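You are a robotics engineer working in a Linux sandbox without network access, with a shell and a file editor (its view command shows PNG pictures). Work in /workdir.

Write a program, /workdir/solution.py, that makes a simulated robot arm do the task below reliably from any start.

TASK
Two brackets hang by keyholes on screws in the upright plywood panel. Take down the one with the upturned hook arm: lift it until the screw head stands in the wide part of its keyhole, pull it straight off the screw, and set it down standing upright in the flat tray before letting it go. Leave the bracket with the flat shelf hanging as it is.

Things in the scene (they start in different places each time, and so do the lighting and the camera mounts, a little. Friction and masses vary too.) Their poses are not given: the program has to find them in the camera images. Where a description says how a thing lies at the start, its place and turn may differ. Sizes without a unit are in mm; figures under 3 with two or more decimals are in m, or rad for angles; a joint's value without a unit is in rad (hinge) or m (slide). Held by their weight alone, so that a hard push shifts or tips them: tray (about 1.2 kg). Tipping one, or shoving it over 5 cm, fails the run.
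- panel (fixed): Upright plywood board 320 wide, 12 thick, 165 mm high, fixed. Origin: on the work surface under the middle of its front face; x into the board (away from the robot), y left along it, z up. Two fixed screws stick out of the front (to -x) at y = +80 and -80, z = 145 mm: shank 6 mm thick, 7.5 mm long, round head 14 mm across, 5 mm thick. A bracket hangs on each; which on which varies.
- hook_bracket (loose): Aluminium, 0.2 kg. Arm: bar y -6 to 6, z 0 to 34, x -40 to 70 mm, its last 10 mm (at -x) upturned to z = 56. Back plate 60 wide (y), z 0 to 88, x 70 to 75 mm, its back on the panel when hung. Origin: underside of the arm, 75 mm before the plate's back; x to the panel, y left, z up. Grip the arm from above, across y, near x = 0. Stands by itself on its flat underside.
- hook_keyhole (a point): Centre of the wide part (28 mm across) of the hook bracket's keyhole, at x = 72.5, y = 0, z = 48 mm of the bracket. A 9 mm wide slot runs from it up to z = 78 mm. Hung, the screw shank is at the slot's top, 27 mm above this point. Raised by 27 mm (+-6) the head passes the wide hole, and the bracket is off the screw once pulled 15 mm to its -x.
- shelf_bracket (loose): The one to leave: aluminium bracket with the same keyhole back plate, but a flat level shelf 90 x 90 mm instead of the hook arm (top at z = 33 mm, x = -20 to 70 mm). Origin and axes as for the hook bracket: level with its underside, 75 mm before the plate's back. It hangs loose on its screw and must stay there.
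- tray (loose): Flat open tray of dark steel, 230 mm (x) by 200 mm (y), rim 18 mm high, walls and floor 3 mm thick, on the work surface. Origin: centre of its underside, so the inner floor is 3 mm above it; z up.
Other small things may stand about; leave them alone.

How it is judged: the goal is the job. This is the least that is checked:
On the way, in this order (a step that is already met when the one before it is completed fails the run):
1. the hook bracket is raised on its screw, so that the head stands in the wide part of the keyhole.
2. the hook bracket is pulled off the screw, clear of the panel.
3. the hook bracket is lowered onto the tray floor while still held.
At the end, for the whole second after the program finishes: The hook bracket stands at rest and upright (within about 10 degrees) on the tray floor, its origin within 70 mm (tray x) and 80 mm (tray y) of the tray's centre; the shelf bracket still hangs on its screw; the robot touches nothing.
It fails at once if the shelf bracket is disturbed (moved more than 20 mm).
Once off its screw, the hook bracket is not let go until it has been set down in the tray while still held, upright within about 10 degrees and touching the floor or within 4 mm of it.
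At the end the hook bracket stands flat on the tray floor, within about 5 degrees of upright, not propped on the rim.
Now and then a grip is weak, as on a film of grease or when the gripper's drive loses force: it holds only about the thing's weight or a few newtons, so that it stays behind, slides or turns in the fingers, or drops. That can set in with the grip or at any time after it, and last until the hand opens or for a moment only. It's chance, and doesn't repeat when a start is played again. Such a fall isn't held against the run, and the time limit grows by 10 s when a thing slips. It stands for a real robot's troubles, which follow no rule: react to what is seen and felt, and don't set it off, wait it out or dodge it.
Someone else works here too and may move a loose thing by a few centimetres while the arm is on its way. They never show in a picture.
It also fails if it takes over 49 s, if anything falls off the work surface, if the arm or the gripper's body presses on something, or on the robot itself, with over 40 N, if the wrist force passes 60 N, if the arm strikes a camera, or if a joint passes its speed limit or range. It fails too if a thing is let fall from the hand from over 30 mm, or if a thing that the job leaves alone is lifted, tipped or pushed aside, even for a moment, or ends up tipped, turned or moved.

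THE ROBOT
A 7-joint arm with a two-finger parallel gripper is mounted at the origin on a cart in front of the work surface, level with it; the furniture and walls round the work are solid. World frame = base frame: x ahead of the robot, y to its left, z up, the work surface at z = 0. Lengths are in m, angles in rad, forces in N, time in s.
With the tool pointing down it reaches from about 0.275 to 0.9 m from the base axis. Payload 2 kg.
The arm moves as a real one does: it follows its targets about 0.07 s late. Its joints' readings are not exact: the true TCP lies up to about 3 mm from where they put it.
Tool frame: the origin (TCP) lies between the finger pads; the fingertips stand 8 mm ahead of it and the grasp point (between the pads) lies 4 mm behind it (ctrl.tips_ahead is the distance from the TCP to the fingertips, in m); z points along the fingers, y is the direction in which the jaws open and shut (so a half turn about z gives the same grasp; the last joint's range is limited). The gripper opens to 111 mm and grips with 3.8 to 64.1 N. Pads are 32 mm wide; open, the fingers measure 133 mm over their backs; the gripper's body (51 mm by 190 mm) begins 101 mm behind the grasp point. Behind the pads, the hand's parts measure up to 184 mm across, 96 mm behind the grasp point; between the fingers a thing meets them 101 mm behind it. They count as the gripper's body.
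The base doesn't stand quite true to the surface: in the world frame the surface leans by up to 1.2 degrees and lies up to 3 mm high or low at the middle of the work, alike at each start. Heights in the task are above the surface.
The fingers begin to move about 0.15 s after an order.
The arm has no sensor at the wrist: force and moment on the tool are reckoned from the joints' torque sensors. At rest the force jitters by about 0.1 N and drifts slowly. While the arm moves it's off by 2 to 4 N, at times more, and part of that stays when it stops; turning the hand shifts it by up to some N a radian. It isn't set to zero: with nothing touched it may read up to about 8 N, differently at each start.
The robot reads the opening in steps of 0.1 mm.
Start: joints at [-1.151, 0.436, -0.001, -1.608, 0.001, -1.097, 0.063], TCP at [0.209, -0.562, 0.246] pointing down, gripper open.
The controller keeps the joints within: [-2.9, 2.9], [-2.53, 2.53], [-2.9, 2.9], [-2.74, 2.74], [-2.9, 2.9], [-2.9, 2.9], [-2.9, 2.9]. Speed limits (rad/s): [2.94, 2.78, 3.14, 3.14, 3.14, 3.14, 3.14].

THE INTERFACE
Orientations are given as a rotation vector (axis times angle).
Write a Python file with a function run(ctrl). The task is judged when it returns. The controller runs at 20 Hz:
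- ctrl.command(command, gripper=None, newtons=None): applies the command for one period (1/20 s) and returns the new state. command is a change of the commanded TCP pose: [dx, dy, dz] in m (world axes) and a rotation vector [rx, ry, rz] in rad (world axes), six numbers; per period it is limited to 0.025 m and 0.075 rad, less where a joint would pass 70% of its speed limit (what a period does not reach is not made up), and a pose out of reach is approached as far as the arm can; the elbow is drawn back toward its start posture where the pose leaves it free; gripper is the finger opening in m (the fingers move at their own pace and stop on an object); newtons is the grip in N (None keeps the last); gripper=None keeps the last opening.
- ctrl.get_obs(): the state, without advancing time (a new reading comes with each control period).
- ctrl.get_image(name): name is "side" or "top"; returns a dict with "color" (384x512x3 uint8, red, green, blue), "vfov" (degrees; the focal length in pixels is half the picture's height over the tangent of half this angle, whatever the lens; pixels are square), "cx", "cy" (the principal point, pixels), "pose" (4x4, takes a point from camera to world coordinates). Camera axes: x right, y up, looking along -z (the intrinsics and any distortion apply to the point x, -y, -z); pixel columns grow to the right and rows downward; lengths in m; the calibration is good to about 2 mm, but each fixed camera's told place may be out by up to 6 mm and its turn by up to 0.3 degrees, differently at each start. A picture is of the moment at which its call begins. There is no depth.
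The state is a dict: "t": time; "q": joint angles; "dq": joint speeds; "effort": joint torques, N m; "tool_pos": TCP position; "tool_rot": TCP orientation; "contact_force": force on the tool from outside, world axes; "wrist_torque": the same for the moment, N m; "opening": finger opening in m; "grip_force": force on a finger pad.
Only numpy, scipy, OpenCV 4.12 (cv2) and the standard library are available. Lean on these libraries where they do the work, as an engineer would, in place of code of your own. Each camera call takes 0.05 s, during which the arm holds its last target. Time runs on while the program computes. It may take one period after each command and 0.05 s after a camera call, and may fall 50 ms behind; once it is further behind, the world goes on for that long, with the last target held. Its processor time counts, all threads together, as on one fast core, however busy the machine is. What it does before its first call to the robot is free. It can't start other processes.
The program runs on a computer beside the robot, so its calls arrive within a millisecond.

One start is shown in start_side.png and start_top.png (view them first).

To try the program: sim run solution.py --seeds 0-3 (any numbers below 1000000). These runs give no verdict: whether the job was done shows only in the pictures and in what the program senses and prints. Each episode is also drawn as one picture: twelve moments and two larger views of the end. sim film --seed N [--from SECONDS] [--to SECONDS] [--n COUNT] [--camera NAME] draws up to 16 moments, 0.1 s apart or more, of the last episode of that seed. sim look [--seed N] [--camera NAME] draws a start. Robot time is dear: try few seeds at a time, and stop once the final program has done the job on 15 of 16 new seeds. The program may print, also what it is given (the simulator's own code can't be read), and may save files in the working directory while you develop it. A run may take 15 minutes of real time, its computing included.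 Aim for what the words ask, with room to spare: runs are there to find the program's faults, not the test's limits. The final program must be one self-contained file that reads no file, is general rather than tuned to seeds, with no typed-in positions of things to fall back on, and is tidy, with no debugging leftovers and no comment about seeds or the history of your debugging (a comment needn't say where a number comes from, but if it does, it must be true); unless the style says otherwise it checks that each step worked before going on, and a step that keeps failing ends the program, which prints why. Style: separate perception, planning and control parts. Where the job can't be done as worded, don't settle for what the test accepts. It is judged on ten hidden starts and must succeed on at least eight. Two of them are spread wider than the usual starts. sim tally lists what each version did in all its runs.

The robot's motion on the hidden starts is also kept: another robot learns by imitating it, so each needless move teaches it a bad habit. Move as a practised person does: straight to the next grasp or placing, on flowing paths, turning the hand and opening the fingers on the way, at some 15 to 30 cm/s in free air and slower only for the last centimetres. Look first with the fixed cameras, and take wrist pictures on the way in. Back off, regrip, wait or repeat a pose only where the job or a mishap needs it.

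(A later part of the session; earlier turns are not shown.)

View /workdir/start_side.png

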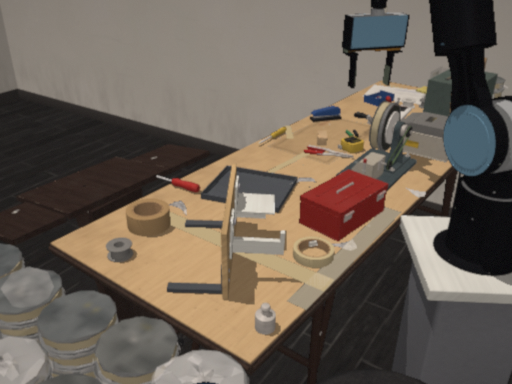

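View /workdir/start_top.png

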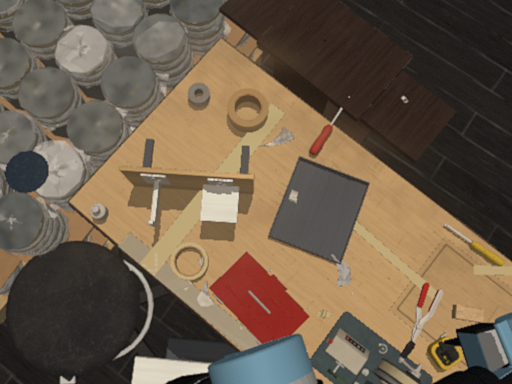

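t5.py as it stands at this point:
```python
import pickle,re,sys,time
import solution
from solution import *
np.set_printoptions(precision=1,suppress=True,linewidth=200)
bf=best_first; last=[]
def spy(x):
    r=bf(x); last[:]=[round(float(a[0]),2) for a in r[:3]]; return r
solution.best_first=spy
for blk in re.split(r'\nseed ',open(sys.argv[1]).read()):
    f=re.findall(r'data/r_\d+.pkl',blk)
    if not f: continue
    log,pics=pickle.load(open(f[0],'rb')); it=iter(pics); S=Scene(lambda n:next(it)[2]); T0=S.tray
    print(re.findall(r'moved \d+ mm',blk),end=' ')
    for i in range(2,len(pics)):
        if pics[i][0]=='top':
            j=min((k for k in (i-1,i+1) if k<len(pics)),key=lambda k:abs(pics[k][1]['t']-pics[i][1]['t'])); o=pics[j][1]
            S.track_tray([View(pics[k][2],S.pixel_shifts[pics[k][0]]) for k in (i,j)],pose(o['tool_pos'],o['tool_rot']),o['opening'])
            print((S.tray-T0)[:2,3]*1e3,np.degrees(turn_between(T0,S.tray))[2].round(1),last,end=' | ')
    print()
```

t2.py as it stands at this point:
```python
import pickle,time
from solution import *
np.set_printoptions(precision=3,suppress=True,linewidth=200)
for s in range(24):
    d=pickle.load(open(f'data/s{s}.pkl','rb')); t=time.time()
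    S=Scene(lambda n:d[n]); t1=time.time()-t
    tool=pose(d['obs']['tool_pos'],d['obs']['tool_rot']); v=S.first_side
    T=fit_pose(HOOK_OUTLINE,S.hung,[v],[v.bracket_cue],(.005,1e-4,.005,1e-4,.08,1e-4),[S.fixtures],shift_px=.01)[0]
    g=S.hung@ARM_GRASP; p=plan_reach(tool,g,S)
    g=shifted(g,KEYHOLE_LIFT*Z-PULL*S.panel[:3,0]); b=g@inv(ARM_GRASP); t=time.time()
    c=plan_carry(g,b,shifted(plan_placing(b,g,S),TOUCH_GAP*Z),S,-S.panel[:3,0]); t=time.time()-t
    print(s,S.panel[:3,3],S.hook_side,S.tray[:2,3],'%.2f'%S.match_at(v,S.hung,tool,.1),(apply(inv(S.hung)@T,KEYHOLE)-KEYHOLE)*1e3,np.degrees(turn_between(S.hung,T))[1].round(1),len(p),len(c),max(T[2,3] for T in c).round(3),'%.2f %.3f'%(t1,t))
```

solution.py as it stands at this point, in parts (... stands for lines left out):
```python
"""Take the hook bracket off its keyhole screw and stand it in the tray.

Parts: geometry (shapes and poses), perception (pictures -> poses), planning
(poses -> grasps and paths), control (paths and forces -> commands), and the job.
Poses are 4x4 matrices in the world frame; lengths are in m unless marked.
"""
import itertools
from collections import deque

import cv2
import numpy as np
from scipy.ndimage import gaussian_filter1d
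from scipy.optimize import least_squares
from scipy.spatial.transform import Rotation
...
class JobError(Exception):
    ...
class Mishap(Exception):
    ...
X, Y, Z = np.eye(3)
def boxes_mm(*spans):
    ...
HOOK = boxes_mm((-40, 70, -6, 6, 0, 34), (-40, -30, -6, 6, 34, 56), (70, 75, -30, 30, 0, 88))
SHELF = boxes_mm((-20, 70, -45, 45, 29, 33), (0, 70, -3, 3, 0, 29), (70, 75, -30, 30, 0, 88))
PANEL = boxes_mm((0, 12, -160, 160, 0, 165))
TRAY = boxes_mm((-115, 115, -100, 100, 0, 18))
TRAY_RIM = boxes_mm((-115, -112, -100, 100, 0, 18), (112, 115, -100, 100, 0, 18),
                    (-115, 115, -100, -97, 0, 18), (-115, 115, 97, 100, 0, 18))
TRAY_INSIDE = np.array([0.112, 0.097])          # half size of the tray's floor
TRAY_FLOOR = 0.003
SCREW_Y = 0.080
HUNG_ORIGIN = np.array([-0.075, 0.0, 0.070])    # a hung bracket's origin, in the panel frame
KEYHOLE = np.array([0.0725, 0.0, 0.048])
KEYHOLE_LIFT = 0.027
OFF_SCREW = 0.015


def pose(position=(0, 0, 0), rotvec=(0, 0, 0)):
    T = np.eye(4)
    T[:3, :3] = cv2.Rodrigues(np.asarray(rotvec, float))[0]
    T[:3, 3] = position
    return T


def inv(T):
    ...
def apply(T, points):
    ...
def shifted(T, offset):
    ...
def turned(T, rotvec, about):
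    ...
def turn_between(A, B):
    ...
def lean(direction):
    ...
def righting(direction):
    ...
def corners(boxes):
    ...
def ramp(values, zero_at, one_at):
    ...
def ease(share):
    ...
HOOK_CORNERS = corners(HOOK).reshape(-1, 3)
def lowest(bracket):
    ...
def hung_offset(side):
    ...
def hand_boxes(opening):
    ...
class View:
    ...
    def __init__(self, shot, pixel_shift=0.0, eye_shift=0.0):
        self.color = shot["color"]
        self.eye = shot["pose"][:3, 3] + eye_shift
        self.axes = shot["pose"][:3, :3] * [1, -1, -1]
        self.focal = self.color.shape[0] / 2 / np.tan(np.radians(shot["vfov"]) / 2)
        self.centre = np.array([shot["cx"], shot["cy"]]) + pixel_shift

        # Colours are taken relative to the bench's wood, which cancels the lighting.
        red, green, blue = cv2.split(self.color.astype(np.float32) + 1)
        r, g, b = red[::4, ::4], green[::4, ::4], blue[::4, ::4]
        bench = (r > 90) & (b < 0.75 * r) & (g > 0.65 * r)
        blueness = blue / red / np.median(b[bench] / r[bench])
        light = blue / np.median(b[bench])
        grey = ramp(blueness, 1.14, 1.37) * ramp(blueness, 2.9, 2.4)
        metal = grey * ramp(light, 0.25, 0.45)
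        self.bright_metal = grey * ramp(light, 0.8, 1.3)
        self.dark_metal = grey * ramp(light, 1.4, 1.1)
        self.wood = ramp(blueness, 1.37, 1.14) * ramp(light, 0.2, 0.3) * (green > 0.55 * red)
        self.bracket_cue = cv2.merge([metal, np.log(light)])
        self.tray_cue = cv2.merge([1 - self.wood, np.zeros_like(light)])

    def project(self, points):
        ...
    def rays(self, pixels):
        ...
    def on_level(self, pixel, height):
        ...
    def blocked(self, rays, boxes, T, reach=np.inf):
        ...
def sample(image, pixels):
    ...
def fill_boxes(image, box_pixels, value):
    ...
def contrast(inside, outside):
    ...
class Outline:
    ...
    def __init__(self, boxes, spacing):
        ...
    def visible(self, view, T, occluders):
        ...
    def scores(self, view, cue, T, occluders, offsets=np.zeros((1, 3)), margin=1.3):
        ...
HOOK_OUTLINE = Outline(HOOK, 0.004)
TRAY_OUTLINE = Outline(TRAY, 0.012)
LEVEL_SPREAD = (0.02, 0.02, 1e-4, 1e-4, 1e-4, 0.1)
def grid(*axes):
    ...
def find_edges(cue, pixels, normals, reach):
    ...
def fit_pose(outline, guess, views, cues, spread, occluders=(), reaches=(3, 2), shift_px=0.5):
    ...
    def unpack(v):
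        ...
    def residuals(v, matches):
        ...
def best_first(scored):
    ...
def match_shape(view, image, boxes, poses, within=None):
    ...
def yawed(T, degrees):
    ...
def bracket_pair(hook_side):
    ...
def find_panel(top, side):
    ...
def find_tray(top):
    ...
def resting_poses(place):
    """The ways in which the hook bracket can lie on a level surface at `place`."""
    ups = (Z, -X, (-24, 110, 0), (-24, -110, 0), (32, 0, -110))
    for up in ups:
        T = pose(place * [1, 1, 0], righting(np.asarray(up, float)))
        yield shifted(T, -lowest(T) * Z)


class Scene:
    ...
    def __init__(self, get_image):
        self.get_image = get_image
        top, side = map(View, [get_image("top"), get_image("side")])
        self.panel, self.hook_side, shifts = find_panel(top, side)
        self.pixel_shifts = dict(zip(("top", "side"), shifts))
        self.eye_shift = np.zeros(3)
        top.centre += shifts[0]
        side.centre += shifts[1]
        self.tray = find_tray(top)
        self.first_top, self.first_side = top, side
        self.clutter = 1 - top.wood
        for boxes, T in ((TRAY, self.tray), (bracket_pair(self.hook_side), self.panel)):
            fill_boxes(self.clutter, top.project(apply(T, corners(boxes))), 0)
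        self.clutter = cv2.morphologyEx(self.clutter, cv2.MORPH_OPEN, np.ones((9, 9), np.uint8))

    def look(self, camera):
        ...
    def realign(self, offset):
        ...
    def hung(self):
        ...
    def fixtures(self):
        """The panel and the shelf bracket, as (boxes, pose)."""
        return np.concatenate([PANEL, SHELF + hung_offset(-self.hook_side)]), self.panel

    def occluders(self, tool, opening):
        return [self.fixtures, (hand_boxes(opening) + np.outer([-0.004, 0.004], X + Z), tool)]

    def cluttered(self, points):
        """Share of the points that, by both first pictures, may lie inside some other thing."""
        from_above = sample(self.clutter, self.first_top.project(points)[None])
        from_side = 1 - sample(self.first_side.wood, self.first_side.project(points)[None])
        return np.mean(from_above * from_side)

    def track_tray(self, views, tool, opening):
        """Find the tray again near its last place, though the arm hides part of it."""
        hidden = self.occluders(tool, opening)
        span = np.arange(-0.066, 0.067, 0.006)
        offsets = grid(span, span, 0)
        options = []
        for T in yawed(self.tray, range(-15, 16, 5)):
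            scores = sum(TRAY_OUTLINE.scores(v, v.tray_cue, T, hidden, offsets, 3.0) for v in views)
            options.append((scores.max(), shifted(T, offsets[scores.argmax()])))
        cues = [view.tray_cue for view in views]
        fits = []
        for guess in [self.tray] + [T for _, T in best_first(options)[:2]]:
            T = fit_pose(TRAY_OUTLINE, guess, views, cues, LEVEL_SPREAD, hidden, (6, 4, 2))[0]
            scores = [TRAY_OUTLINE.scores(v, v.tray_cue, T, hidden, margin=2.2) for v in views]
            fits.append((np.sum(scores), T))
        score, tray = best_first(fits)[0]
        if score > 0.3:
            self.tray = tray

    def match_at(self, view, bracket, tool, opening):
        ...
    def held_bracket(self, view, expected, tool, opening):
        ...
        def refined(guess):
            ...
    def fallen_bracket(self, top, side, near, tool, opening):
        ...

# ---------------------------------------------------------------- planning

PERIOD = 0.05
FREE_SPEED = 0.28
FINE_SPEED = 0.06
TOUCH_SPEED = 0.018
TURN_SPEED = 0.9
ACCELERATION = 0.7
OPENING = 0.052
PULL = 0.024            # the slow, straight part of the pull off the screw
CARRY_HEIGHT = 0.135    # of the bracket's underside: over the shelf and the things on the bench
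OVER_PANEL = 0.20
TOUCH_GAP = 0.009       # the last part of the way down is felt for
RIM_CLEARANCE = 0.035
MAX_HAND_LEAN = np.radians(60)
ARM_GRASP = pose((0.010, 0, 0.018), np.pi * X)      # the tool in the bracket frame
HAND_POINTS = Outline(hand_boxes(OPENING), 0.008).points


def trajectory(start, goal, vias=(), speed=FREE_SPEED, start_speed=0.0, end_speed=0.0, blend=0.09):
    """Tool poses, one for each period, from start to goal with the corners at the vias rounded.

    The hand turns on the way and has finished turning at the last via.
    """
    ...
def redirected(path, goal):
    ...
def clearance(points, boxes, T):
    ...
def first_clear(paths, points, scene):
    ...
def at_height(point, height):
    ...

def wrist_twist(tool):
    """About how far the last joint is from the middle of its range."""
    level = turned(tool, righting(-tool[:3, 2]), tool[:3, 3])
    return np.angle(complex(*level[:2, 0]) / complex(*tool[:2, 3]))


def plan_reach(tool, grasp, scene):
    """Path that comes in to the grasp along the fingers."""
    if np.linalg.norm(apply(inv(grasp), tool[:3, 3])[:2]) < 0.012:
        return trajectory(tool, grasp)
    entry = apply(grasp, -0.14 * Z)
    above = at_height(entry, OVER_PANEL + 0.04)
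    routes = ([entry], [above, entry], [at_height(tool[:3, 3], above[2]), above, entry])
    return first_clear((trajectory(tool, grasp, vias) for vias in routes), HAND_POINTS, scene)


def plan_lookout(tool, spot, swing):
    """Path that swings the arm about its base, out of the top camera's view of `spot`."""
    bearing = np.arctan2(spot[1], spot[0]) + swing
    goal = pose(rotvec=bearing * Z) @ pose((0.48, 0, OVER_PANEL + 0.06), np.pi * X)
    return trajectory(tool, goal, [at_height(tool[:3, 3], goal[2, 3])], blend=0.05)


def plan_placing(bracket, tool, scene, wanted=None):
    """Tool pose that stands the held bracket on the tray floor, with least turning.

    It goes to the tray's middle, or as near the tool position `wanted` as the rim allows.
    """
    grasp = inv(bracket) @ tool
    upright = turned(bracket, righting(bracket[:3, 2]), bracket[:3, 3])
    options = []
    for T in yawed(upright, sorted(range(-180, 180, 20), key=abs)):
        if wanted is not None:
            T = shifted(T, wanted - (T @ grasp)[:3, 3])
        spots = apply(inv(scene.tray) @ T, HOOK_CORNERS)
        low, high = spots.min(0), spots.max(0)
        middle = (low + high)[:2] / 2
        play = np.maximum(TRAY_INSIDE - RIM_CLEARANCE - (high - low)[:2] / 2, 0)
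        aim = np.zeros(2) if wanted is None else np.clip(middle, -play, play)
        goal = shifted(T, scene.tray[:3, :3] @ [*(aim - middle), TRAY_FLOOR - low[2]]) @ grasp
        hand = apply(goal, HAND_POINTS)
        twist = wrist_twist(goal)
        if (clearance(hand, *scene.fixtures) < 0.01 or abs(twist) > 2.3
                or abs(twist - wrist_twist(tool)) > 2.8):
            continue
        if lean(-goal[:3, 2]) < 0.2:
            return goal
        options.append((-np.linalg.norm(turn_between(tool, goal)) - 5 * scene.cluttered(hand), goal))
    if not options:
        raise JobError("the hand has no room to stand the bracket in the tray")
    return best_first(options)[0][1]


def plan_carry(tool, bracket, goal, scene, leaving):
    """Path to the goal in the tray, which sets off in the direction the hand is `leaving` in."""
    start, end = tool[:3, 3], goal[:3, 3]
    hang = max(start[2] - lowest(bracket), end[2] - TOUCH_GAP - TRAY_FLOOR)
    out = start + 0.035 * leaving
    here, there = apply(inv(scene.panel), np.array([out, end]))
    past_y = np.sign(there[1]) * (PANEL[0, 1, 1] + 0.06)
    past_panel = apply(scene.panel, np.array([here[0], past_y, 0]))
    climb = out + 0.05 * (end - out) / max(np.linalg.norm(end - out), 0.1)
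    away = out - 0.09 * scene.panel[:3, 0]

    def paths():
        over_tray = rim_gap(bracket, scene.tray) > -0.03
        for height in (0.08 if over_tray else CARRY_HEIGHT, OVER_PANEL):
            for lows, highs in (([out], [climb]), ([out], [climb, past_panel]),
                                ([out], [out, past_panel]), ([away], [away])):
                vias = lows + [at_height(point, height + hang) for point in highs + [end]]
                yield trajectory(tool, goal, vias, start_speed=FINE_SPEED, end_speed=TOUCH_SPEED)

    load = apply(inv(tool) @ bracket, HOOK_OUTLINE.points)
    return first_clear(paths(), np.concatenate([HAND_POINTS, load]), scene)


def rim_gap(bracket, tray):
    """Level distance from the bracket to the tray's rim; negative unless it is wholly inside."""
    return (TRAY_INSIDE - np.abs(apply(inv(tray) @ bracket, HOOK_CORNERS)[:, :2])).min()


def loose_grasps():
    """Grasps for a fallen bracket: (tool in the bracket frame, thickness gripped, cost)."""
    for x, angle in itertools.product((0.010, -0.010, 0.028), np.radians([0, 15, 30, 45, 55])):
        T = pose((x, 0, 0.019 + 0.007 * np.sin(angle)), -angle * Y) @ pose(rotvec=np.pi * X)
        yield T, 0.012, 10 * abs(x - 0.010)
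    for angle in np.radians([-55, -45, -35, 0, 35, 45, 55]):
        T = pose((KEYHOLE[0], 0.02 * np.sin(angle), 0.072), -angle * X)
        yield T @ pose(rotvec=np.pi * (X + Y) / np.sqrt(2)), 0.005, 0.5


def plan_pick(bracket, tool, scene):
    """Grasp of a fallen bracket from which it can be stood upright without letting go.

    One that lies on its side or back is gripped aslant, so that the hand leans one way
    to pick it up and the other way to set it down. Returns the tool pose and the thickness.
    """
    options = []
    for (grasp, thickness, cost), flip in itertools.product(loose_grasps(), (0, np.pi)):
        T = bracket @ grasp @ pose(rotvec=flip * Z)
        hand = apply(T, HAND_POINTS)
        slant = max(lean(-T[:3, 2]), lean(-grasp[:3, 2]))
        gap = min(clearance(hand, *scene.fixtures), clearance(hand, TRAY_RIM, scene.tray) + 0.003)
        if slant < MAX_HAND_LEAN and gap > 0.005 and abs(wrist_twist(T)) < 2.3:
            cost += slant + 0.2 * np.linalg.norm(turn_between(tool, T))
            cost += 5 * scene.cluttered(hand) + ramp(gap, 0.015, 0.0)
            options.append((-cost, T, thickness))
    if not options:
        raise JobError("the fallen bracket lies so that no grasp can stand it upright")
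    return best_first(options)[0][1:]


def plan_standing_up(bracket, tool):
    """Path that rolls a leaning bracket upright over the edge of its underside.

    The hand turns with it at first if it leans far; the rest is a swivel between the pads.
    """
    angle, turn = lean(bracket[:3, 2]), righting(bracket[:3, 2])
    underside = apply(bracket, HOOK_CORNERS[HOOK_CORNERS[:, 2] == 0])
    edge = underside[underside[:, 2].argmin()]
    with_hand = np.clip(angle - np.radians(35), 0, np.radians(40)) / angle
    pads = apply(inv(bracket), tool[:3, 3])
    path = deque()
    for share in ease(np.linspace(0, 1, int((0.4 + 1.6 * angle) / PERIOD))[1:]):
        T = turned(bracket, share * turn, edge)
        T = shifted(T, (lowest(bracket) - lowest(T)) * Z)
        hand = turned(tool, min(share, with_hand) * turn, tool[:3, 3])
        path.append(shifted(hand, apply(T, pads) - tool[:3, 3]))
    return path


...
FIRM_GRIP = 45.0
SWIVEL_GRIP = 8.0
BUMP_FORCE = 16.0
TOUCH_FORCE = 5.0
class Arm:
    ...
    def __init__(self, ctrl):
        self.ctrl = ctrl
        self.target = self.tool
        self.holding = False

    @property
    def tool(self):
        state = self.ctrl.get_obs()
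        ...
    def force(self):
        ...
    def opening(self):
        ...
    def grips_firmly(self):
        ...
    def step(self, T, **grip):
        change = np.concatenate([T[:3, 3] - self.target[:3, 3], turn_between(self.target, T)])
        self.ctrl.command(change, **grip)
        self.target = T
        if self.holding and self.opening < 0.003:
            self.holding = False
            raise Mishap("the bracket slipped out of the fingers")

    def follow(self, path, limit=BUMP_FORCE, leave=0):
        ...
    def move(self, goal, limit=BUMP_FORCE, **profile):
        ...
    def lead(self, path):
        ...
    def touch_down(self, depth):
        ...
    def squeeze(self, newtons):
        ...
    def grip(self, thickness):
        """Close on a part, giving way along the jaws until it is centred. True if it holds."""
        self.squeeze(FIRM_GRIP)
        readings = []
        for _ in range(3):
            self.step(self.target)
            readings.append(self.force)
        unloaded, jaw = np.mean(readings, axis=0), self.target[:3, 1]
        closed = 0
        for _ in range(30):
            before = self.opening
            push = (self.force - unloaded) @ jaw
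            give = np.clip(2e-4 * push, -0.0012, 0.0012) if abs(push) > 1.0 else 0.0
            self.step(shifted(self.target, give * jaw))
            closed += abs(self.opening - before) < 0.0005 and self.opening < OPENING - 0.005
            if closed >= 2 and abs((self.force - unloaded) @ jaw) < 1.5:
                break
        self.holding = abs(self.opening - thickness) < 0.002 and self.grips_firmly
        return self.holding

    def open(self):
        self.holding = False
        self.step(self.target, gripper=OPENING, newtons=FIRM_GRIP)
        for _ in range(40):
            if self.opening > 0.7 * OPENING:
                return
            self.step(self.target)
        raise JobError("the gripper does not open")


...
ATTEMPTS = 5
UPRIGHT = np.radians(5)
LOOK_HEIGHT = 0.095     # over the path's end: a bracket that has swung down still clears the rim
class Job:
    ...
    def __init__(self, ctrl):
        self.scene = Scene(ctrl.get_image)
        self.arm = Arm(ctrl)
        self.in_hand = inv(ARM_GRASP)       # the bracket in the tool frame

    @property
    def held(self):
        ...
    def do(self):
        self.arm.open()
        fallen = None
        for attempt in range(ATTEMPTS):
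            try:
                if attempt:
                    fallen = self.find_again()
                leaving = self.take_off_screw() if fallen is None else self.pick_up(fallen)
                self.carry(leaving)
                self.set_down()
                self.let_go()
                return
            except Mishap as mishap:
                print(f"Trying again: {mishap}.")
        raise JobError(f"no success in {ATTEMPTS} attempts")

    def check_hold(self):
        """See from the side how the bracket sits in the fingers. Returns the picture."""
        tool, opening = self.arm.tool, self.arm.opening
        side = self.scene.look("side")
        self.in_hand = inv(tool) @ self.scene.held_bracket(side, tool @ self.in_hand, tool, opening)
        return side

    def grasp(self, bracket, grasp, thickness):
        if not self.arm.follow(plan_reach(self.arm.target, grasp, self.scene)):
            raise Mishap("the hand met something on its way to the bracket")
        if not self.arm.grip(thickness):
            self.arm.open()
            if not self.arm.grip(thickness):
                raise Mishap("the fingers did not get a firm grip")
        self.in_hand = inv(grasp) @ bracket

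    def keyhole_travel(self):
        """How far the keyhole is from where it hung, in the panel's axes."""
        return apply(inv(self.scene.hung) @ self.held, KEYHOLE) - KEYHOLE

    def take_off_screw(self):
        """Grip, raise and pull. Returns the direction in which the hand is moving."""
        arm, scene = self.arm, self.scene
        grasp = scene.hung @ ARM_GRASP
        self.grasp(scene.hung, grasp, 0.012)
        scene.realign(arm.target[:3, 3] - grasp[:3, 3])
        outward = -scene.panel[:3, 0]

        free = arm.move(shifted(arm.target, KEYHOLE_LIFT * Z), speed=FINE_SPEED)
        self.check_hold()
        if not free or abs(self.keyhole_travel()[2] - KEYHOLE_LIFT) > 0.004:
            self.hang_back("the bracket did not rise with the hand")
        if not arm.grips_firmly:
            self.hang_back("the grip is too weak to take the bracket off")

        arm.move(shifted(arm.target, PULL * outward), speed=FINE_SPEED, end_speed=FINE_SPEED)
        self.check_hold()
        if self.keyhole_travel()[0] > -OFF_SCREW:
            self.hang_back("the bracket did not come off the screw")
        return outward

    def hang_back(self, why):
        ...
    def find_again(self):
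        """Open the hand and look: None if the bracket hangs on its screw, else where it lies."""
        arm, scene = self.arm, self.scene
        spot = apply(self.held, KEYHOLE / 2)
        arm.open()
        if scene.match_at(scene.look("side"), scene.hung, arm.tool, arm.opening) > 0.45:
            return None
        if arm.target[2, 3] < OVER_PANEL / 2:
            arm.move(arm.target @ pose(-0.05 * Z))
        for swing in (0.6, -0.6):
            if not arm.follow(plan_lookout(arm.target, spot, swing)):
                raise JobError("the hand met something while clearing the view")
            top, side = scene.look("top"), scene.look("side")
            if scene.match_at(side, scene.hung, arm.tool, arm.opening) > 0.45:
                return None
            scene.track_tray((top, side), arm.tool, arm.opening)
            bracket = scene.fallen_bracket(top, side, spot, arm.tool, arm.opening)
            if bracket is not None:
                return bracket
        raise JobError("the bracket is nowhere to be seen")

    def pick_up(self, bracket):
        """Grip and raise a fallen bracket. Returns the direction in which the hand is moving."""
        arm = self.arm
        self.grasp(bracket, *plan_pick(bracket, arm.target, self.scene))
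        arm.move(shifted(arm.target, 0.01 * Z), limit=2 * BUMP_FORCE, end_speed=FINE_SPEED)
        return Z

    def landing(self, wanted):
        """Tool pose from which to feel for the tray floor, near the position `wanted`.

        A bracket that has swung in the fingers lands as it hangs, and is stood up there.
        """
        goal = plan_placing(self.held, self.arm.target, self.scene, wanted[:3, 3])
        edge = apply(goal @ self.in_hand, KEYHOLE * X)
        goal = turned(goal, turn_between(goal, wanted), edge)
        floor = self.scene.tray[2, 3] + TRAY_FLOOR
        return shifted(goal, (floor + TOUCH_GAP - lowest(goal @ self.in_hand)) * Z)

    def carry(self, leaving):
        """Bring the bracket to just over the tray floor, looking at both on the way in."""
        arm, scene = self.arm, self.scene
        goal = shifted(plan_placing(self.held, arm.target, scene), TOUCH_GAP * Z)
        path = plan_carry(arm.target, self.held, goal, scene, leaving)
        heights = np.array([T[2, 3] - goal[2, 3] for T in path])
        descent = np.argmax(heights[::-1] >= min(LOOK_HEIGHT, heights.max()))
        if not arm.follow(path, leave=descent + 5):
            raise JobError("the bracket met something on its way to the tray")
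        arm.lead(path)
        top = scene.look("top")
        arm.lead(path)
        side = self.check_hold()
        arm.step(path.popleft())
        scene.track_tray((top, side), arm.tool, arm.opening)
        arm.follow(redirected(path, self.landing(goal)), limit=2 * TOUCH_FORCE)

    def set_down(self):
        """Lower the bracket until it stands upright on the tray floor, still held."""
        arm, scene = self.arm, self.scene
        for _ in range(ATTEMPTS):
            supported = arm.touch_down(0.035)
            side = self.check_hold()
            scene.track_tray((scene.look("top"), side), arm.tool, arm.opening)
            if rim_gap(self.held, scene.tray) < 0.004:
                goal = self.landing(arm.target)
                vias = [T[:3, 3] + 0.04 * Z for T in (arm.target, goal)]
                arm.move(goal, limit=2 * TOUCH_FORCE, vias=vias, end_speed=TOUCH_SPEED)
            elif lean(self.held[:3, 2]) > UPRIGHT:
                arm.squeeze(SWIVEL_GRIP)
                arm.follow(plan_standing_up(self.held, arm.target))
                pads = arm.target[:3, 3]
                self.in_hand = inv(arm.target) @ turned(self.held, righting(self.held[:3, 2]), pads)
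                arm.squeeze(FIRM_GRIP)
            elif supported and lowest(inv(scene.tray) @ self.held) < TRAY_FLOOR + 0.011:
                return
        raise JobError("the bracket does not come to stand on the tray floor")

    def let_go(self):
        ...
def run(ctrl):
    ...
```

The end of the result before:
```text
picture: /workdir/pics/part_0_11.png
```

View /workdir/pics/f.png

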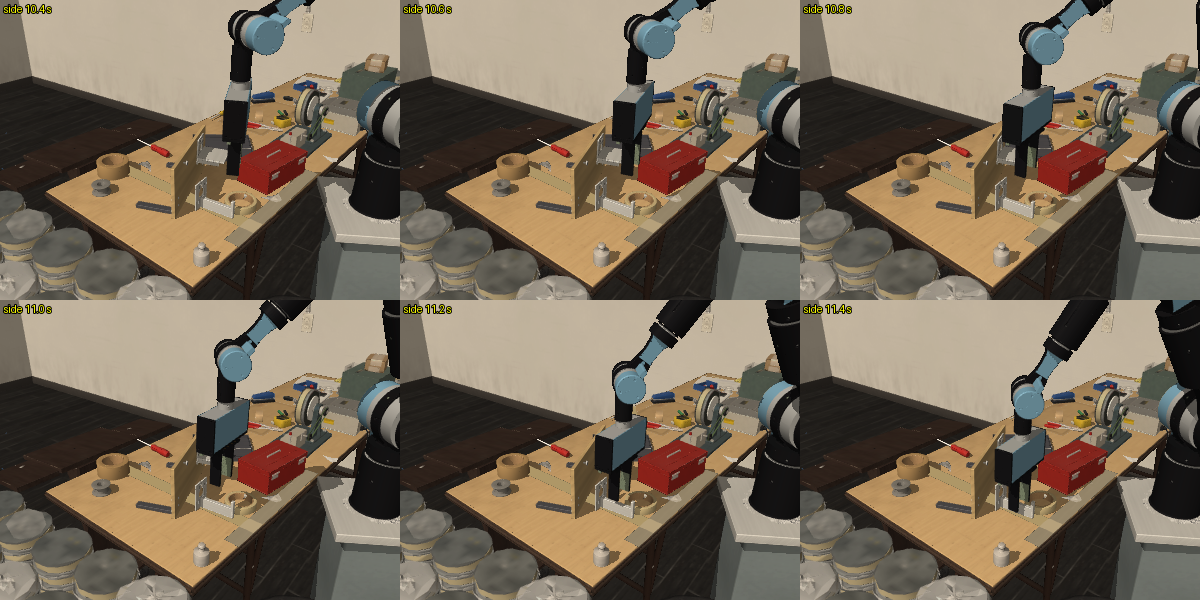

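```bash
cd /workdir; cat > trk.py <<'E'
import pickle,sys
from solution import *
np.set_printoptions(precision=2,suppress=True,linewidth=200,floatmode='fixed',sign=' ')
log,pics=pickle.load(open(sys.argv[1],'rb')); o=pics[0][1]; T=pose(o['tool_pos'],o['tool_rot'])
for i,(c,g,n,o) in enumerate(log):
    T=shifted(turned(T,c[3:],T[:3,3]),c[:3]); M=pose(o['tool_pos'],o['tool_rot'])
    if float(sys.argv[2])<o['t']<float(sys.argv[3]) and i%int(sys.argv[4])==0: print('%.2f'%o['t'],o['tool_pos'],-M[:3,2],'err %.1f %.1f'%(np.linalg.norm((T-M)[:3,3])*1e3,np.degrees(np.linalg.norm(turn_between(T,M)))),o['q'],'%.2f'%abs(o['dq']).max(),o['contact_force'],'%.1f'%(o['opening']*1e3))
E
python3 trk.py data/r_3124323.pkl 8 17 4; cp data/r_3124323.pkl data/side12.pkl
```

```text
9.07 [ 0.46  0.15  0.26] [-0.00  0.00  1.00] err 0.4 0.1 [ 0.25  0.19  0.16 -1.92 -0.04 -1.03  0.12] 0.02 [ 2.63  3.29 -0.92] 52.0
9.28 [ 0.46  0.14  0.26] [-0.00 -0.00  1.00] err 10.4 0.2 [ 0.25  0.19  0.14 -1.92 -0.03 -1.02  0.08] 0.38 [ 3.12  4.13  0.30] 52.0
9.47 [ 0.46  0.10  0.25] [-0.03 -0.03  1.00] err 20.0 1.7 [ 0.20  0.19  0.09 -1.95  0.01 -0.97 -0.07] 1.24 [ 3.02  3.76 -0.76] 52.0
9.68 [ 0.47  0.05  0.24] [-0.10 -0.12  0.99] err 19.1 2.9 [ 0.06  0.16  0.04 -2.00  0.13 -0.87 -0.40] 2.12 [ 3.24  4.13 -0.61] 52.0
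9.88 [ 0.48 -0.00  0.24] [-0.17 -0.23  0.96] err 16.8 3.6 [-0.12  0.17  0.01 -2.02  0.33 -0.83 -0.84] 2.22 [ 3.28  2.41 -1.08] 52.0
10.07 [ 0.48 -0.05  0.23] [-0.23 -0.34  0.91] err 18.1 4.1 [-0.32  0.21  0.01 -2.01  0.54 -0.87 -1.28] 2.15 [ 3.65  4.85 -1.37] 52.0
10.28 [ 0.49 -0.09  0.22] [-0.28 -0.45  0.85] err 16.8 4.4 [-0.53  0.30  0.02 -1.97  0.69 -0.97 -1.66] 1.66 [ 4.05  4.44 -2.57] 52.0
10.47 [ 0.49 -0.14  0.22] [-0.30 -0.57  0.76] err 19.4 4.4 [-0.71  0.42  0.06 -1.88  0.76 -1.12 -1.94] 1.14 [ 3.97  4.20 -1.40] 52.0
10.68 [ 0.50 -0.19  0.20] [-0.31 -0.66  0.68] err 17.9 3.2 [-0.86  0.55  0.11 -1.76  0.76 -1.26 -2.10] 0.66 [ 3.79  4.38 -0.41] 52.0
10.88 [ 0.51 -0.24  0.19] [-0.31 -0.70  0.64] err 8.0 1.7 [-0.93  0.65  0.15 -1.65  0.73 -1.32 -2.14] 0.33 [ 3.50  1.53 -0.63] 52.0
11.07 [ 0.52 -0.24  0.17] [-0.31 -0.70  0.64] err 10.2 1.1 [-0.94  0.70  0.17 -1.62  0.72 -1.30 -2.15] 0.24 [ 4.19  3.69 -1.17] 52.0
11.28 [ 0.54 -0.22  0.14] [-0.31 -0.70  0.64] err 15.8 1.1 [-0.92  0.73  0.20 -1.65  0.73 -1.23 -2.16] 0.50 [ 3.52  3.15 -0.70] 52.0
11.47 [ 0.55 -0.19  0.11] [-0.30 -0.70  0.64] err 6.4 0.9 [-0.88  0.75  0.22 -1.69  0.76 -1.15 -2.18] 0.28 [ 4.06  4.24 -0.23] 52.0
11.68 [ 0.56 -0.18  0.10] [-0.30 -0.70  0.64] err 5.6 0.9 [-0.88  0.76  0.24 -1.71  0.76 -1.12 -2.18] 0.05 [ 4.47  5.28 -0.69] 52.0
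11.88 [ 0.56 -0.18  0.10] [-0.31 -0.70  0.64] err 3.8 1.0 [-0.89  0.76  0.24 -1.71  0.76 -1.11 -2.18] 0.05 [ 4.31  5.14  0.10] 34.0
12.07 [ 0.56 -0.18  0.10] [-0.31 -0.70  0.64] err 3.9 1.0 [-0.89  0.76  0.25 -1.71  0.75 -1.11 -2.17] 0.04 [ 4.50  5.23 -0.09] 1.0
12.28 [ 0.56 -0.18  0.10] [-0.31 -0.70  0.64] err 4.2 0.9 [-0.90  0.76  0.26 -1.71  0.75 -1.10 -2.17] 0.04 [ 4.50  5.04 -0.25] 0.5
12.47 [ 0.56 -0.18  0.10] [-0.31 -0.70  0.64] err 4.3 0.9 [-0.90  0.76  0.27 -1.71  0.75 -1.10 -2.17] 0.03 [ 4.43  5.03 -0.36] 31.8
12.68 [ 0.56 -0.18  0.10] [-0.31 -0.70  0.64] err 4.3 0.9 [-0.91  0.76  0.28 -1.72  0.74 -1.10 -2.16] 0.03 [ 4.42  5.10 -0.43] 51.7
12.88 [ 0.56 -0.18  0.10] [-0.31 -0.70  0.64] err 4.3 0.9 [-0.91  0.76  0.28 -1.72  0.74 -1.10 -2.16] 0.03 [ 4.42  5.11 -0.29] 8.1
13.07 [ 0.56 -0.18  0.10] [-0.31 -0.70  0.64] err 4.3 0.9 [-0.91  0.76  0.29 -1.72  0.74 -1.09 -2.16] 0.03 [ 4.40  5.06 -0.31] 0.5
13.28 [ 0.56 -0.18  0.10] [-0.31 -0.70  0.64] err 4.3 0.9 [-0.92  0.76  0.29 -1.72  0.73 -1.09 -2.15] 0.03 [ 4.37  5.06 -0.23] 6.7
13.53 [ 0.56 -0.18  0.10] [-0.31 -0.70  0.64] err 4.3 0.9 [-0.92  0.76  0.30 -1.72  0.73 -1.09 -2.15] 0.02 [ 4.25  5.13 -0.42] 51.0
13.72 [ 0.55 -0.18  0.11] [-0.31 -0.69  0.65] err 12.1 1.4 [-0.92  0.74  0.29 -1.73  0.73 -1.09 -2.11] 0.56 [ 3.68  3.91 -2.24] 52.0
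13.93 [ 0.55 -0.18  0.14] [-0.31 -0.59  0.74] err 5.8 2.1 [-0.83  0.62  0.23 -1.76  0.70 -1.03 -1.94] 1.01 [ 4.01  4.09  0.52] 52.0
14.12 [ 0.56 -0.18  0.16] [-0.29 -0.48  0.83] err 4.1 2.3 [-0.72  0.53  0.16 -1.78  0.64 -0.97 -1.72] 1.21 [ 3.87  4.10 -0.65] 52.0
14.32 [ 0.55 -0.18  0.18] [-0.24 -0.36  0.90] err 5.5 2.2 [-0.58  0.47  0.08 -1.78  0.52 -0.92 -1.47] 1.38 [ 3.13  4.28 -1.24] 52.0
14.53 [ 0.55 -0.18  0.19] [-0.18 -0.24  0.95] err 5.7 2.3 [-0.43  0.44  0.00 -1.76  0.38 -0.91 -1.18] 1.46 [ 2.27  3.31 -1.48] 52.0
14.72 [ 0.55 -0.18  0.21] [-0.11 -0.13  0.99] err 6.7 2.4 [-0.29  0.43 -0.07 -1.71  0.23 -0.95 -0.90] 1.39 [ 3.56  3.54 -1.59] 52.0
14.93 [ 0.55 -0.17  0.24] [-0.02 -0.02  1.00] err 7.5 1.4 [-0.16  0.44 -0.13 -1.65  0.09 -1.05 -0.64] 1.03 [ 2.69  2.16 -0.62] 52.0
15.12 [ 0.55 -0.15  0.26] [ 0.01  0.01  1.00] err 7.5 0.9 [-0.10  0.41 -0.14 -1.64  0.05 -1.10 -0.54] 0.31 [ 3.35  1.86 -1.88] 52.0
15.32 [ 0.53 -0.11  0.26] [ 0.01  0.01  1.00] err 16.1 1.2 [-0.03  0.36 -0.13 -1.70  0.04 -1.09 -0.46] 0.50 [ 3.65  1.52 -1.07] 52.0
15.53 [ 0.52 -0.06  0.26] [ 0.01  0.01  1.00] err 14.0 1.0 [ 0.06  0.32 -0.12 -1.76  0.03 -1.08 -0.35] 0.55 [ 2.66  2.63 -0.38] 52.0
15.72 [ 0.50 -0.00  0.26] [ 0.01  0.01  1.00] err 14.0 1.0 [ 0.16  0.28 -0.10 -1.81  0.02 -1.06 -0.24] 0.59 [ 2.75  2.27 -1.40] 52.0
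15.93 [ 0.49  0.05  0.26] [ 0.01  0.01  1.00] err 14.1 1.0 [ 0.25  0.25 -0.08 -1.84  0.02 -1.06 -0.12] 0.61 [ 1.94  2.54 -1.38] 52.0
16.12 [ 0.47  0.10  0.26] [ 0.01  0.01  1.00] err 11.0 0.9 [ 0.34  0.24 -0.05 -1.86  0.01 -1.05 -0.00] 0.54 [ 1.95  3.28  0.25] 52.0
16.32 [ 0.46  0.14  0.26] [ 0.01  0.01  1.00] err 1.9 0.8 [ 0.40  0.23 -0.03 -1.87  0.00 -1.05  0.07] 0.24 [ 4.05  3.38 -0.28] 52.0
```

```bash
cd /workdir; cat > ed.py <<'E'
s=open('solution.py').read()
def rep(a,b):
    global s
    assert s.count(a)==1,(s.count(a),a)
    s=s.replace(a,b)
def between(a,b,new):
    global s
    i=s.index(a); j=s.index(b,i); s=s[:i]+new+s[j:]
def save(): open('solution.py','w').write(s)
E
python3 - <<'E'
from ed import *
rep("(-24, 110, 0), (-24, -110, 0)","(24, 110, 0), (24, -110, 0)")
rep("    ups = (Z, -X, (24, 110, 0), (24, -110, 0), (32, 0, -110))\n    for up in ups:",
"    # Which way is up, in the bracket frame: standing, on its back, on either side, upside down.\n    for up in (Z, -X, (24, 110, 0), (24, -110, 0), (32, 0, -110)):")
rep("TURN_SPEED = 0.9","TURN_SPEED = 0.6")
rep("        self.tray_cue = cv2.merge([1 - self.wood, np.zeros_like(light)])","        # The bright wood's colour bleeds about a pixel into the dark tray.\n        self.tray_cue = cv2.merge([cv2.dilate(1 - self.wood, None), np.zeros_like(light)])")
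between("        self.clutter = 1 - top.wood","    def look(",'''        known = np.zeros_like(top.wood)
        for boxes, T in ((TRAY, self.tray), (bracket_pair(self.hook_side), self.panel)):
            fill_boxes(known, top.project(apply(T, corners(boxes))), 1)
        other = 1 - cv2.dilate(known, None, iterations=2)
        self.bulky = cv2.morphologyEx(other * (1 - top.wood), cv2.MORPH_OPEN, None, iterations=4)
        self.marked = cv2.dilate(other * (cv2.Canny(top.color, 60, 120) > 0), None, iterations=2)

''')
between("    def cluttered(","    def track_tray",'''    def cluttered(self, points):
        """How likely, by the first pictures, the points are to meet some other thing (0..1).

        Bulky things show in both pictures; low ones only as marks on the bench seen from above.
        """
        above, aside = (view.project(points)[None] for view in (self.first_top, self.first_side))
        bulky = sample(self.bulky, above) * (1 - sample(self.first_side.wood, aside))
        low = points[:, 2] < 0.04
        return bulky.mean() + 0.2 * (sample(self.marked, above) * low).sum() / max(low.sum(), 1)

''')
between("def plan_placing(","def plan_carry",'''def into_tray(points, tray, centred):
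    """Level shift that centres the points in the tray, or else just clears them of its rim."""
    spots = apply(inv(tray), points)[:, :2]
    middle, half = (spots.max(0) + spots.min(0)) / 2, np.ptp(spots, axis=0) / 2
    play = 0.0 if centred else np.maximum(TRAY_INSIDE - RIM_CLEARANCE - half, 0)
    return tray[:3, :2] @ (np.clip(middle, -play, play) - middle)


def over_floor(bracket, tray):
    """Height of the bracket's lowest point above the tray floor."""
    return lowest(inv(tray) @ bracket) - TRAY_FLOOR


def underside_edge(bracket):
    underside = apply(bracket, HOOK_CORNERS[HOOK_CORNERS[:, 2] == 0])
    return underside[underside[:, 2].argmin()]


def footprint(bracket):
    """Corners that need room in the tray: the low ones, and all of them once it is stood up."""
    now = apply(bracket, HOOK_CORNERS)
    stood = turned(bracket, righting(bracket[:3, 2]), underside_edge(bracket))
    return np.concatenate([now[now[:, 2] < lowest(bracket) + 0.025], apply(stood, HOOK_CORNERS)])


def rim_gap(bracket, tray):
    """Level distance from the bracket to the tray's rim; negative unless it is wholly inside."""
    return (TRAY_INSIDE - np.abs(apply(inv(tray), footprint(bracket))[:, :2])).min()


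def plan_landing(bracket, tool, tray, centred=False):
    """Tool pose, not turned, that holds the bracket just over the tray floor."""
    drop = over_floor(bracket, tray) - TOUCH_GAP
    return shifted(tool, into_tray(footprint(bracket), tray, centred) - drop * Z)


def plan_placing(bracket, tool, scene):
    """Tool pose that holds the bracket upright over the tray's middle, with least turning."""
    grasp = inv(bracket) @ tool
    upright = turned(bracket, righting(bracket[:3, 2]), bracket[:3, 3])
    options = []
    for T in yawed(upright, sorted(range(-180, 180, 20), key=abs)):
        goal = plan_landing(T, T @ grasp, scene.tray, centred=True)
        hand = apply(goal, hand_points(OPENING))
        twist = wrist_twist(goal)
        if (clearance(hand, *scene.fixtures) < 0.01 or abs(twist) > MAX_TWIST
                or abs(twist - wrist_twist(tool)) > 2.8):
            continue
        if lean(-goal[:3, 2]) < 0.2:
            return goal
        cost = np.linalg.norm(turn_between(tool, goal)) + 5 * scene.cluttered(hand)
        options.append((-cost - inward_lean(goal), goal))
    if not options:
        raise JobError("the hand has no room to stand the bracket in the tray")
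    return best_first(options)[0][1]


''')
import ed
i=ed.s.rindex("def rim_gap"); j=ed.s.index("def loose_grasps"); ed.s=ed.s[:i]+ed.s[j:]
rep("HAND_POINTS = Outline(hand_boxes(OPENING), 0.008).points\n",'''

@functools.cache
def hand_points(opening):
    return Outline(hand_boxes(opening), 0.008).points
''')
rep("import itertools","import functools\nimport itertools")
rep("MAX_HAND_LEAN = np.radians(60)\n","MAX_HAND_LEAN = np.radians(60)\nMAX_TWIST = 2.2\n")
rep("OPENING = 0.052\n","OPENING = 0.052\nPICK_PLAY = 0.018       # spare opening among the things on the bench\nPICK_CREEP = 0.035      # the last part of the way to a fallen bracket is felt for\n")
rep("def plan_reach(tool, grasp, scene):",'''def inward_lean(tool):
    """How far the hand leans back toward the base (0..1), which cramps the wrist."""
    return max(0.0, tool[:2, 2] @ tool[:2, 3] / np.linalg.norm(tool[:2, 3]))


def plan_reach(tool, grasp, scene, end_speed=0.0):''')
rep("        return trajectory(tool, grasp)\n","        return trajectory(tool, grasp, end_speed=end_speed)\n")
rep("    return first_clear((trajectory(tool, grasp, vias) for vias in routes), HAND_POINTS, scene)","    paths = (trajectory(tool, grasp, vias, end_speed=end_speed) for vias in routes)\n    return first_clear(paths, hand_points(OPENING), scene)")
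rep("np.concatenate([HAND_POINTS, load])","np.concatenate([hand_points(ARM_WIDTH), load])")
rep("apply(T, HAND_POINTS)","apply(T, hand_points(thickness + PICK_PLAY))")
rep("OFF_SCREW = 0.015\n","OFF_SCREW = 0.015\nARM_WIDTH = 0.012\nPLATE_THICKNESS = 0.005\n")
rep("yield T, 0.012, 10 * abs(x - 0.010)","yield T, ARM_WIDTH, 5 * abs(x - 0.010)")
rep("(0.010, -0.010, 0.028)","(0.010, -0.012, 0.035)")
rep("np.sqrt(2)), 0.005, 0.5","np.sqrt(2)), PLATE_THICKNESS, 0.3")
rep("def plan_pick(bracket, tool, scene):","def plan_pick(bracket, tool, scene, blocked):")
rep("set it down. Returns the tool pose and the thickness.","set it down. Grasps like the `blocked` ones are\n    avoided. Returns the tool pose and the thickness gripped.")
rep("abs(wrist_twist(T)) < 2.3:","abs(wrist_twist(T)) < MAX_TWIST:")
rep("ramp(gap, 0.015, 0.0)\n","ramp(gap, 0.015, 0.0) + inward_lean(T)\n            cost += sum(np.linalg.norm((T - other)[:3, 3]) < 0.03 for other in blocked)\n")
rep('''    underside = apply(bracket, HOOK_CORNERS[HOOK_CORNERS[:, 2] == 0])
    edge = underside[underside[:, 2].argmin()]
''',"    edge = underside_edge(bracket)\n")
# control
rep("        self.holding = False\n\n    @property\n    def tool","        self.holding = False\n        self.open_width = OPENING\n\n    @property\n    def tool")
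rep("self.opening < OPENING - 0.005","self.opening < self.open_width - 0.005")
between("    def open(self):","# ------",'''    def open(self, width=None):
        """Open to `width`, or as wide as the last time; returns once the fingers are clear."""
        self.holding = False
        self.open_width = width or self.open_width
        self.step(self.target, gripper=self.open_width, newtons=FIRM_GRIP)
        for _ in range(40):
            if self.opening > 0.7 * self.open_width:
                return
            self.step(self.target)
        raise JobError("the gripper does not open")

    def resync(self):
        """At rest: forget any motion that was ordered but not carried out."""
        self.target = self.tool


''')
between("    def grasp(self","    def keyhole_travel",'''    def grasp(self, bracket, thickness):
        self.in_hand = inv(self.arm.target) @ bracket
        if not self.arm.grip(thickness):
            print("Gripping again: the fingers did not get a firm grip.")
            self.arm.open()
            if not self.arm.grip(thickness):
                raise Mishap("the fingers did not get a firm grip")

''')
rep("        self.grasp(scene.hung, grasp, 0.012)\n",'''        arm.open(OPENING)
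        if not arm.follow(plan_reach(arm.target, grasp, scene)):
            raise JobError("the hand met something on its way to the bracket")
        self.grasp(scene.hung, ARM_WIDTH)
''')
rep("        self.arm.open()\n        fallen = None\n","")
rep("                if attempt:\n                    fallen = self.find_again()\n","                fallen = self.find_again() if attempt else None\n")
rep("# the bracket in the tool frame\n","# the bracket in the tool frame\n        self.blocked_grasps = []\n")
rep("            if bracket is not None:\n","            if bracket is not None:\n                arm.resync()\n")
rep("        self.grasp(bracket, *plan_pick(bracket, arm.target, self.scene))\n",'''        grasp, thickness = plan_pick(bracket, arm.target, self.scene, self.blocked_grasps)
        arm.open(thickness + PICK_PLAY)
        creep = 2 * TOUCH_SPEED
        path = plan_reach(arm.target, grasp @ pose(-PICK_CREEP * Z), self.scene, creep)
        if not (arm.follow(path) and arm.move(grasp, TOUCH_FORCE, speed=creep, start_speed=creep)):
            arm.move(arm.target @ pose(-0.002 * Z))
            if np.linalg.norm((arm.target - grasp)[:3, 3]) > 0.012:
                self.blocked_grasps.append(grasp)
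                raise Mishap("the fingers met something beside the bracket")
        self.grasp(bracket, thickness)
''')
between("    def landing(","    def carry(","")
rep("shifted(plan_placing(self.held, arm.target, scene), TOUCH_GAP * Z)","plan_placing(self.held, arm.target, scene)")
rep("        arm.follow(redirected(path, self.landing(goal)), limit=2 * TOUCH_FORCE)","        goal = plan_landing(goal @ self.in_hand, goal, scene.tray)\n        arm.follow(redirected(path, goal), limit=2 * TOUCH_FORCE)")
rep("self.landing(arm.target)","plan_landing(self.held, arm.target, scene.tray)")
rep("lowest(inv(scene.tray) @ self.held) < TRAY_FLOOR + 0.011","over_floor(self.held, scene.tray) < 0.011")
save()
E
sed -i 's/shifted(plan_placing(b,g,S),TOUCH_GAP\*Z)/plan_placing(b,g,S)/' t2.py; python3 t2.py | awk '{print $1,$(NF-4),$(NF-3),$(NF-2),$NF}' | tr '\n' ';'; echo
(for f in 3326472 3328198 3077902 3155837 3319530 3065141 3053414 3204681; do printf "\nseed data/r_$f.pkl"; done) > old.log; python3 t5.py old.log
cat > t6.py <<'E'
import pickle
import solution
from solution import *
np.set_printoptions(precision=3,suppress=True,linewidth=200)
log,pics=pickle.load(open('data/side12.pkl','rb')); it=iter(pics); S=Scene(lambda n:next(it)[2])
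i=[k for k,p in enumerate(pics) if p[0]=='top'][1]; o=pics[i][1]; tool=pose(o['tool_pos'],o['tool_rot'])
bf=best_first; last=[]
def spy(x):
    r=bf(x); last[:]=r; return r
solution.best_first=spy
B=S.fallen_bracket(*[View(pics[k][2],S.pixel_shifts[pics[k][0]]) for k in (i,i+1)],np.array([.56,-.1,.1]),tool,.05)
for s,T in last[:10]: print(round(s,2),T[:3,3],T[2,:3],round(lowest(T),4))
print(plan_pick(B,tool,S,[]))
E
python3 t6.py
```

```text
0 63 41 0.153 0.008;1 72 43 0.153 0.007;2 65 38 0.153 0.005;3 68 48 0.153 0.012;4 64 42 0.153 0.007;5 64 39 0.153 0.006;6 72 48 0.153 0.008;7 66 45 0.153 0.013;8 75 50 0.153 0.007;9 75 60 0.153 0.015;10 72 52 0.153 0.008;11 68 50 0.153 0.013;12 65 38 0.153 0.006;13 68 51 0.153 0.007;14 75 44 0.153 0.007;15 71 59 0.153 0.015;16 71 45 0.153 0.007;17 64 40 0.153 0.007;18 69 47 0.153 0.012;19 67 45 0.153 0.007;20 71 47 0.153 0.008;21 75 60 0.153 0.009;22 69 44 0.153 0.008;23 63 40 0.153 0.006;
[] [-13.4  22. ] 0.4 [1.18, 1.17, 1.17] | [-13.6  23.1] 0.3 [1.42, 1.42, 1.41] | 
[] [0.4 1.1] 0.4 [1.13, 1.13, 1.1] | [2.1 1.4] 0.5 [1.15, 1.15, 1.08] | 
[] [1.2 1.2] 1.1 [1.26, 1.26, 1.26] | [1.3 0.9] 0.1 [1.13, 1.13, 1.13] | 
[] [-2.2 -0.4] -0.4 [1.21, 1.21, 1.19] | [-2.3  3. ] 1.1 [0.98, 0.97, 0.97] | 
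[] [0.6 6.3] 0.8 [0.99, 0.96, 0.89] | [2.1 3.3] 0.7 [0.96, 0.96, 0.96] | 
[] [ 9.5 11.5] -0.2 [0.87, 0.87, 0.87] | [10.4 13.3] 0.3 [1.0, 1.0, 1.0] | 
[] [-16.1  -1.1] 0.7 [0.94, 0.93, 0.91] | [-16.4  -8.9] 0.3 [0.96, 0.95, 0.86] | 
[] [0.1 1. ] 0.4 [1.24, 1.24, 1.22] | [0.6 0.9] 0.4 [1.1, 1.1, 1.08] | 
2.67 [ 0.54  -0.081  0.017] [0.206 0.979 0.001] 0.0025
2.64 [ 0.54  -0.081  0.018] [ 0.198  0.98  -0.003] 0.0018
2.64 [ 0.54  -0.081  0.018] [ 0.201  0.98  -0.009] 0.0016
2.62 [ 0.54  -0.081  0.017] [0.2   0.98  0.003] 0.002
1.93 [ 0.536 -0.08   0.016] [ 0.218  0.976 -0.014] 0.0011
1.77 [ 0.545 -0.082  0.018] [0.199 0.98  0.016] 0.0024
1.53 [ 0.522 -0.11   0.017] [ 0.189 -0.982  0.018] 0.0009
1.51 [ 0.522 -0.11   0.017] [ 0.188 -0.982  0.008] 0.0011
1.49 [ 0.522 -0.111  0.017] [ 0.211 -0.977  0.006] 0.002
1.44 [ 0.528 -0.104 -0.007] [0.142 0.114 0.983] -0.0135
(array([[ 0.251,  0.831,  0.497,  0.56 ],
       [ 0.678, -0.517,  0.523, -0.178],
       [ 0.691,  0.206, -0.693,  0.046],
       [ 0.   ,  0.   ,  0.   ,  1.   ]]), 0.005)
```

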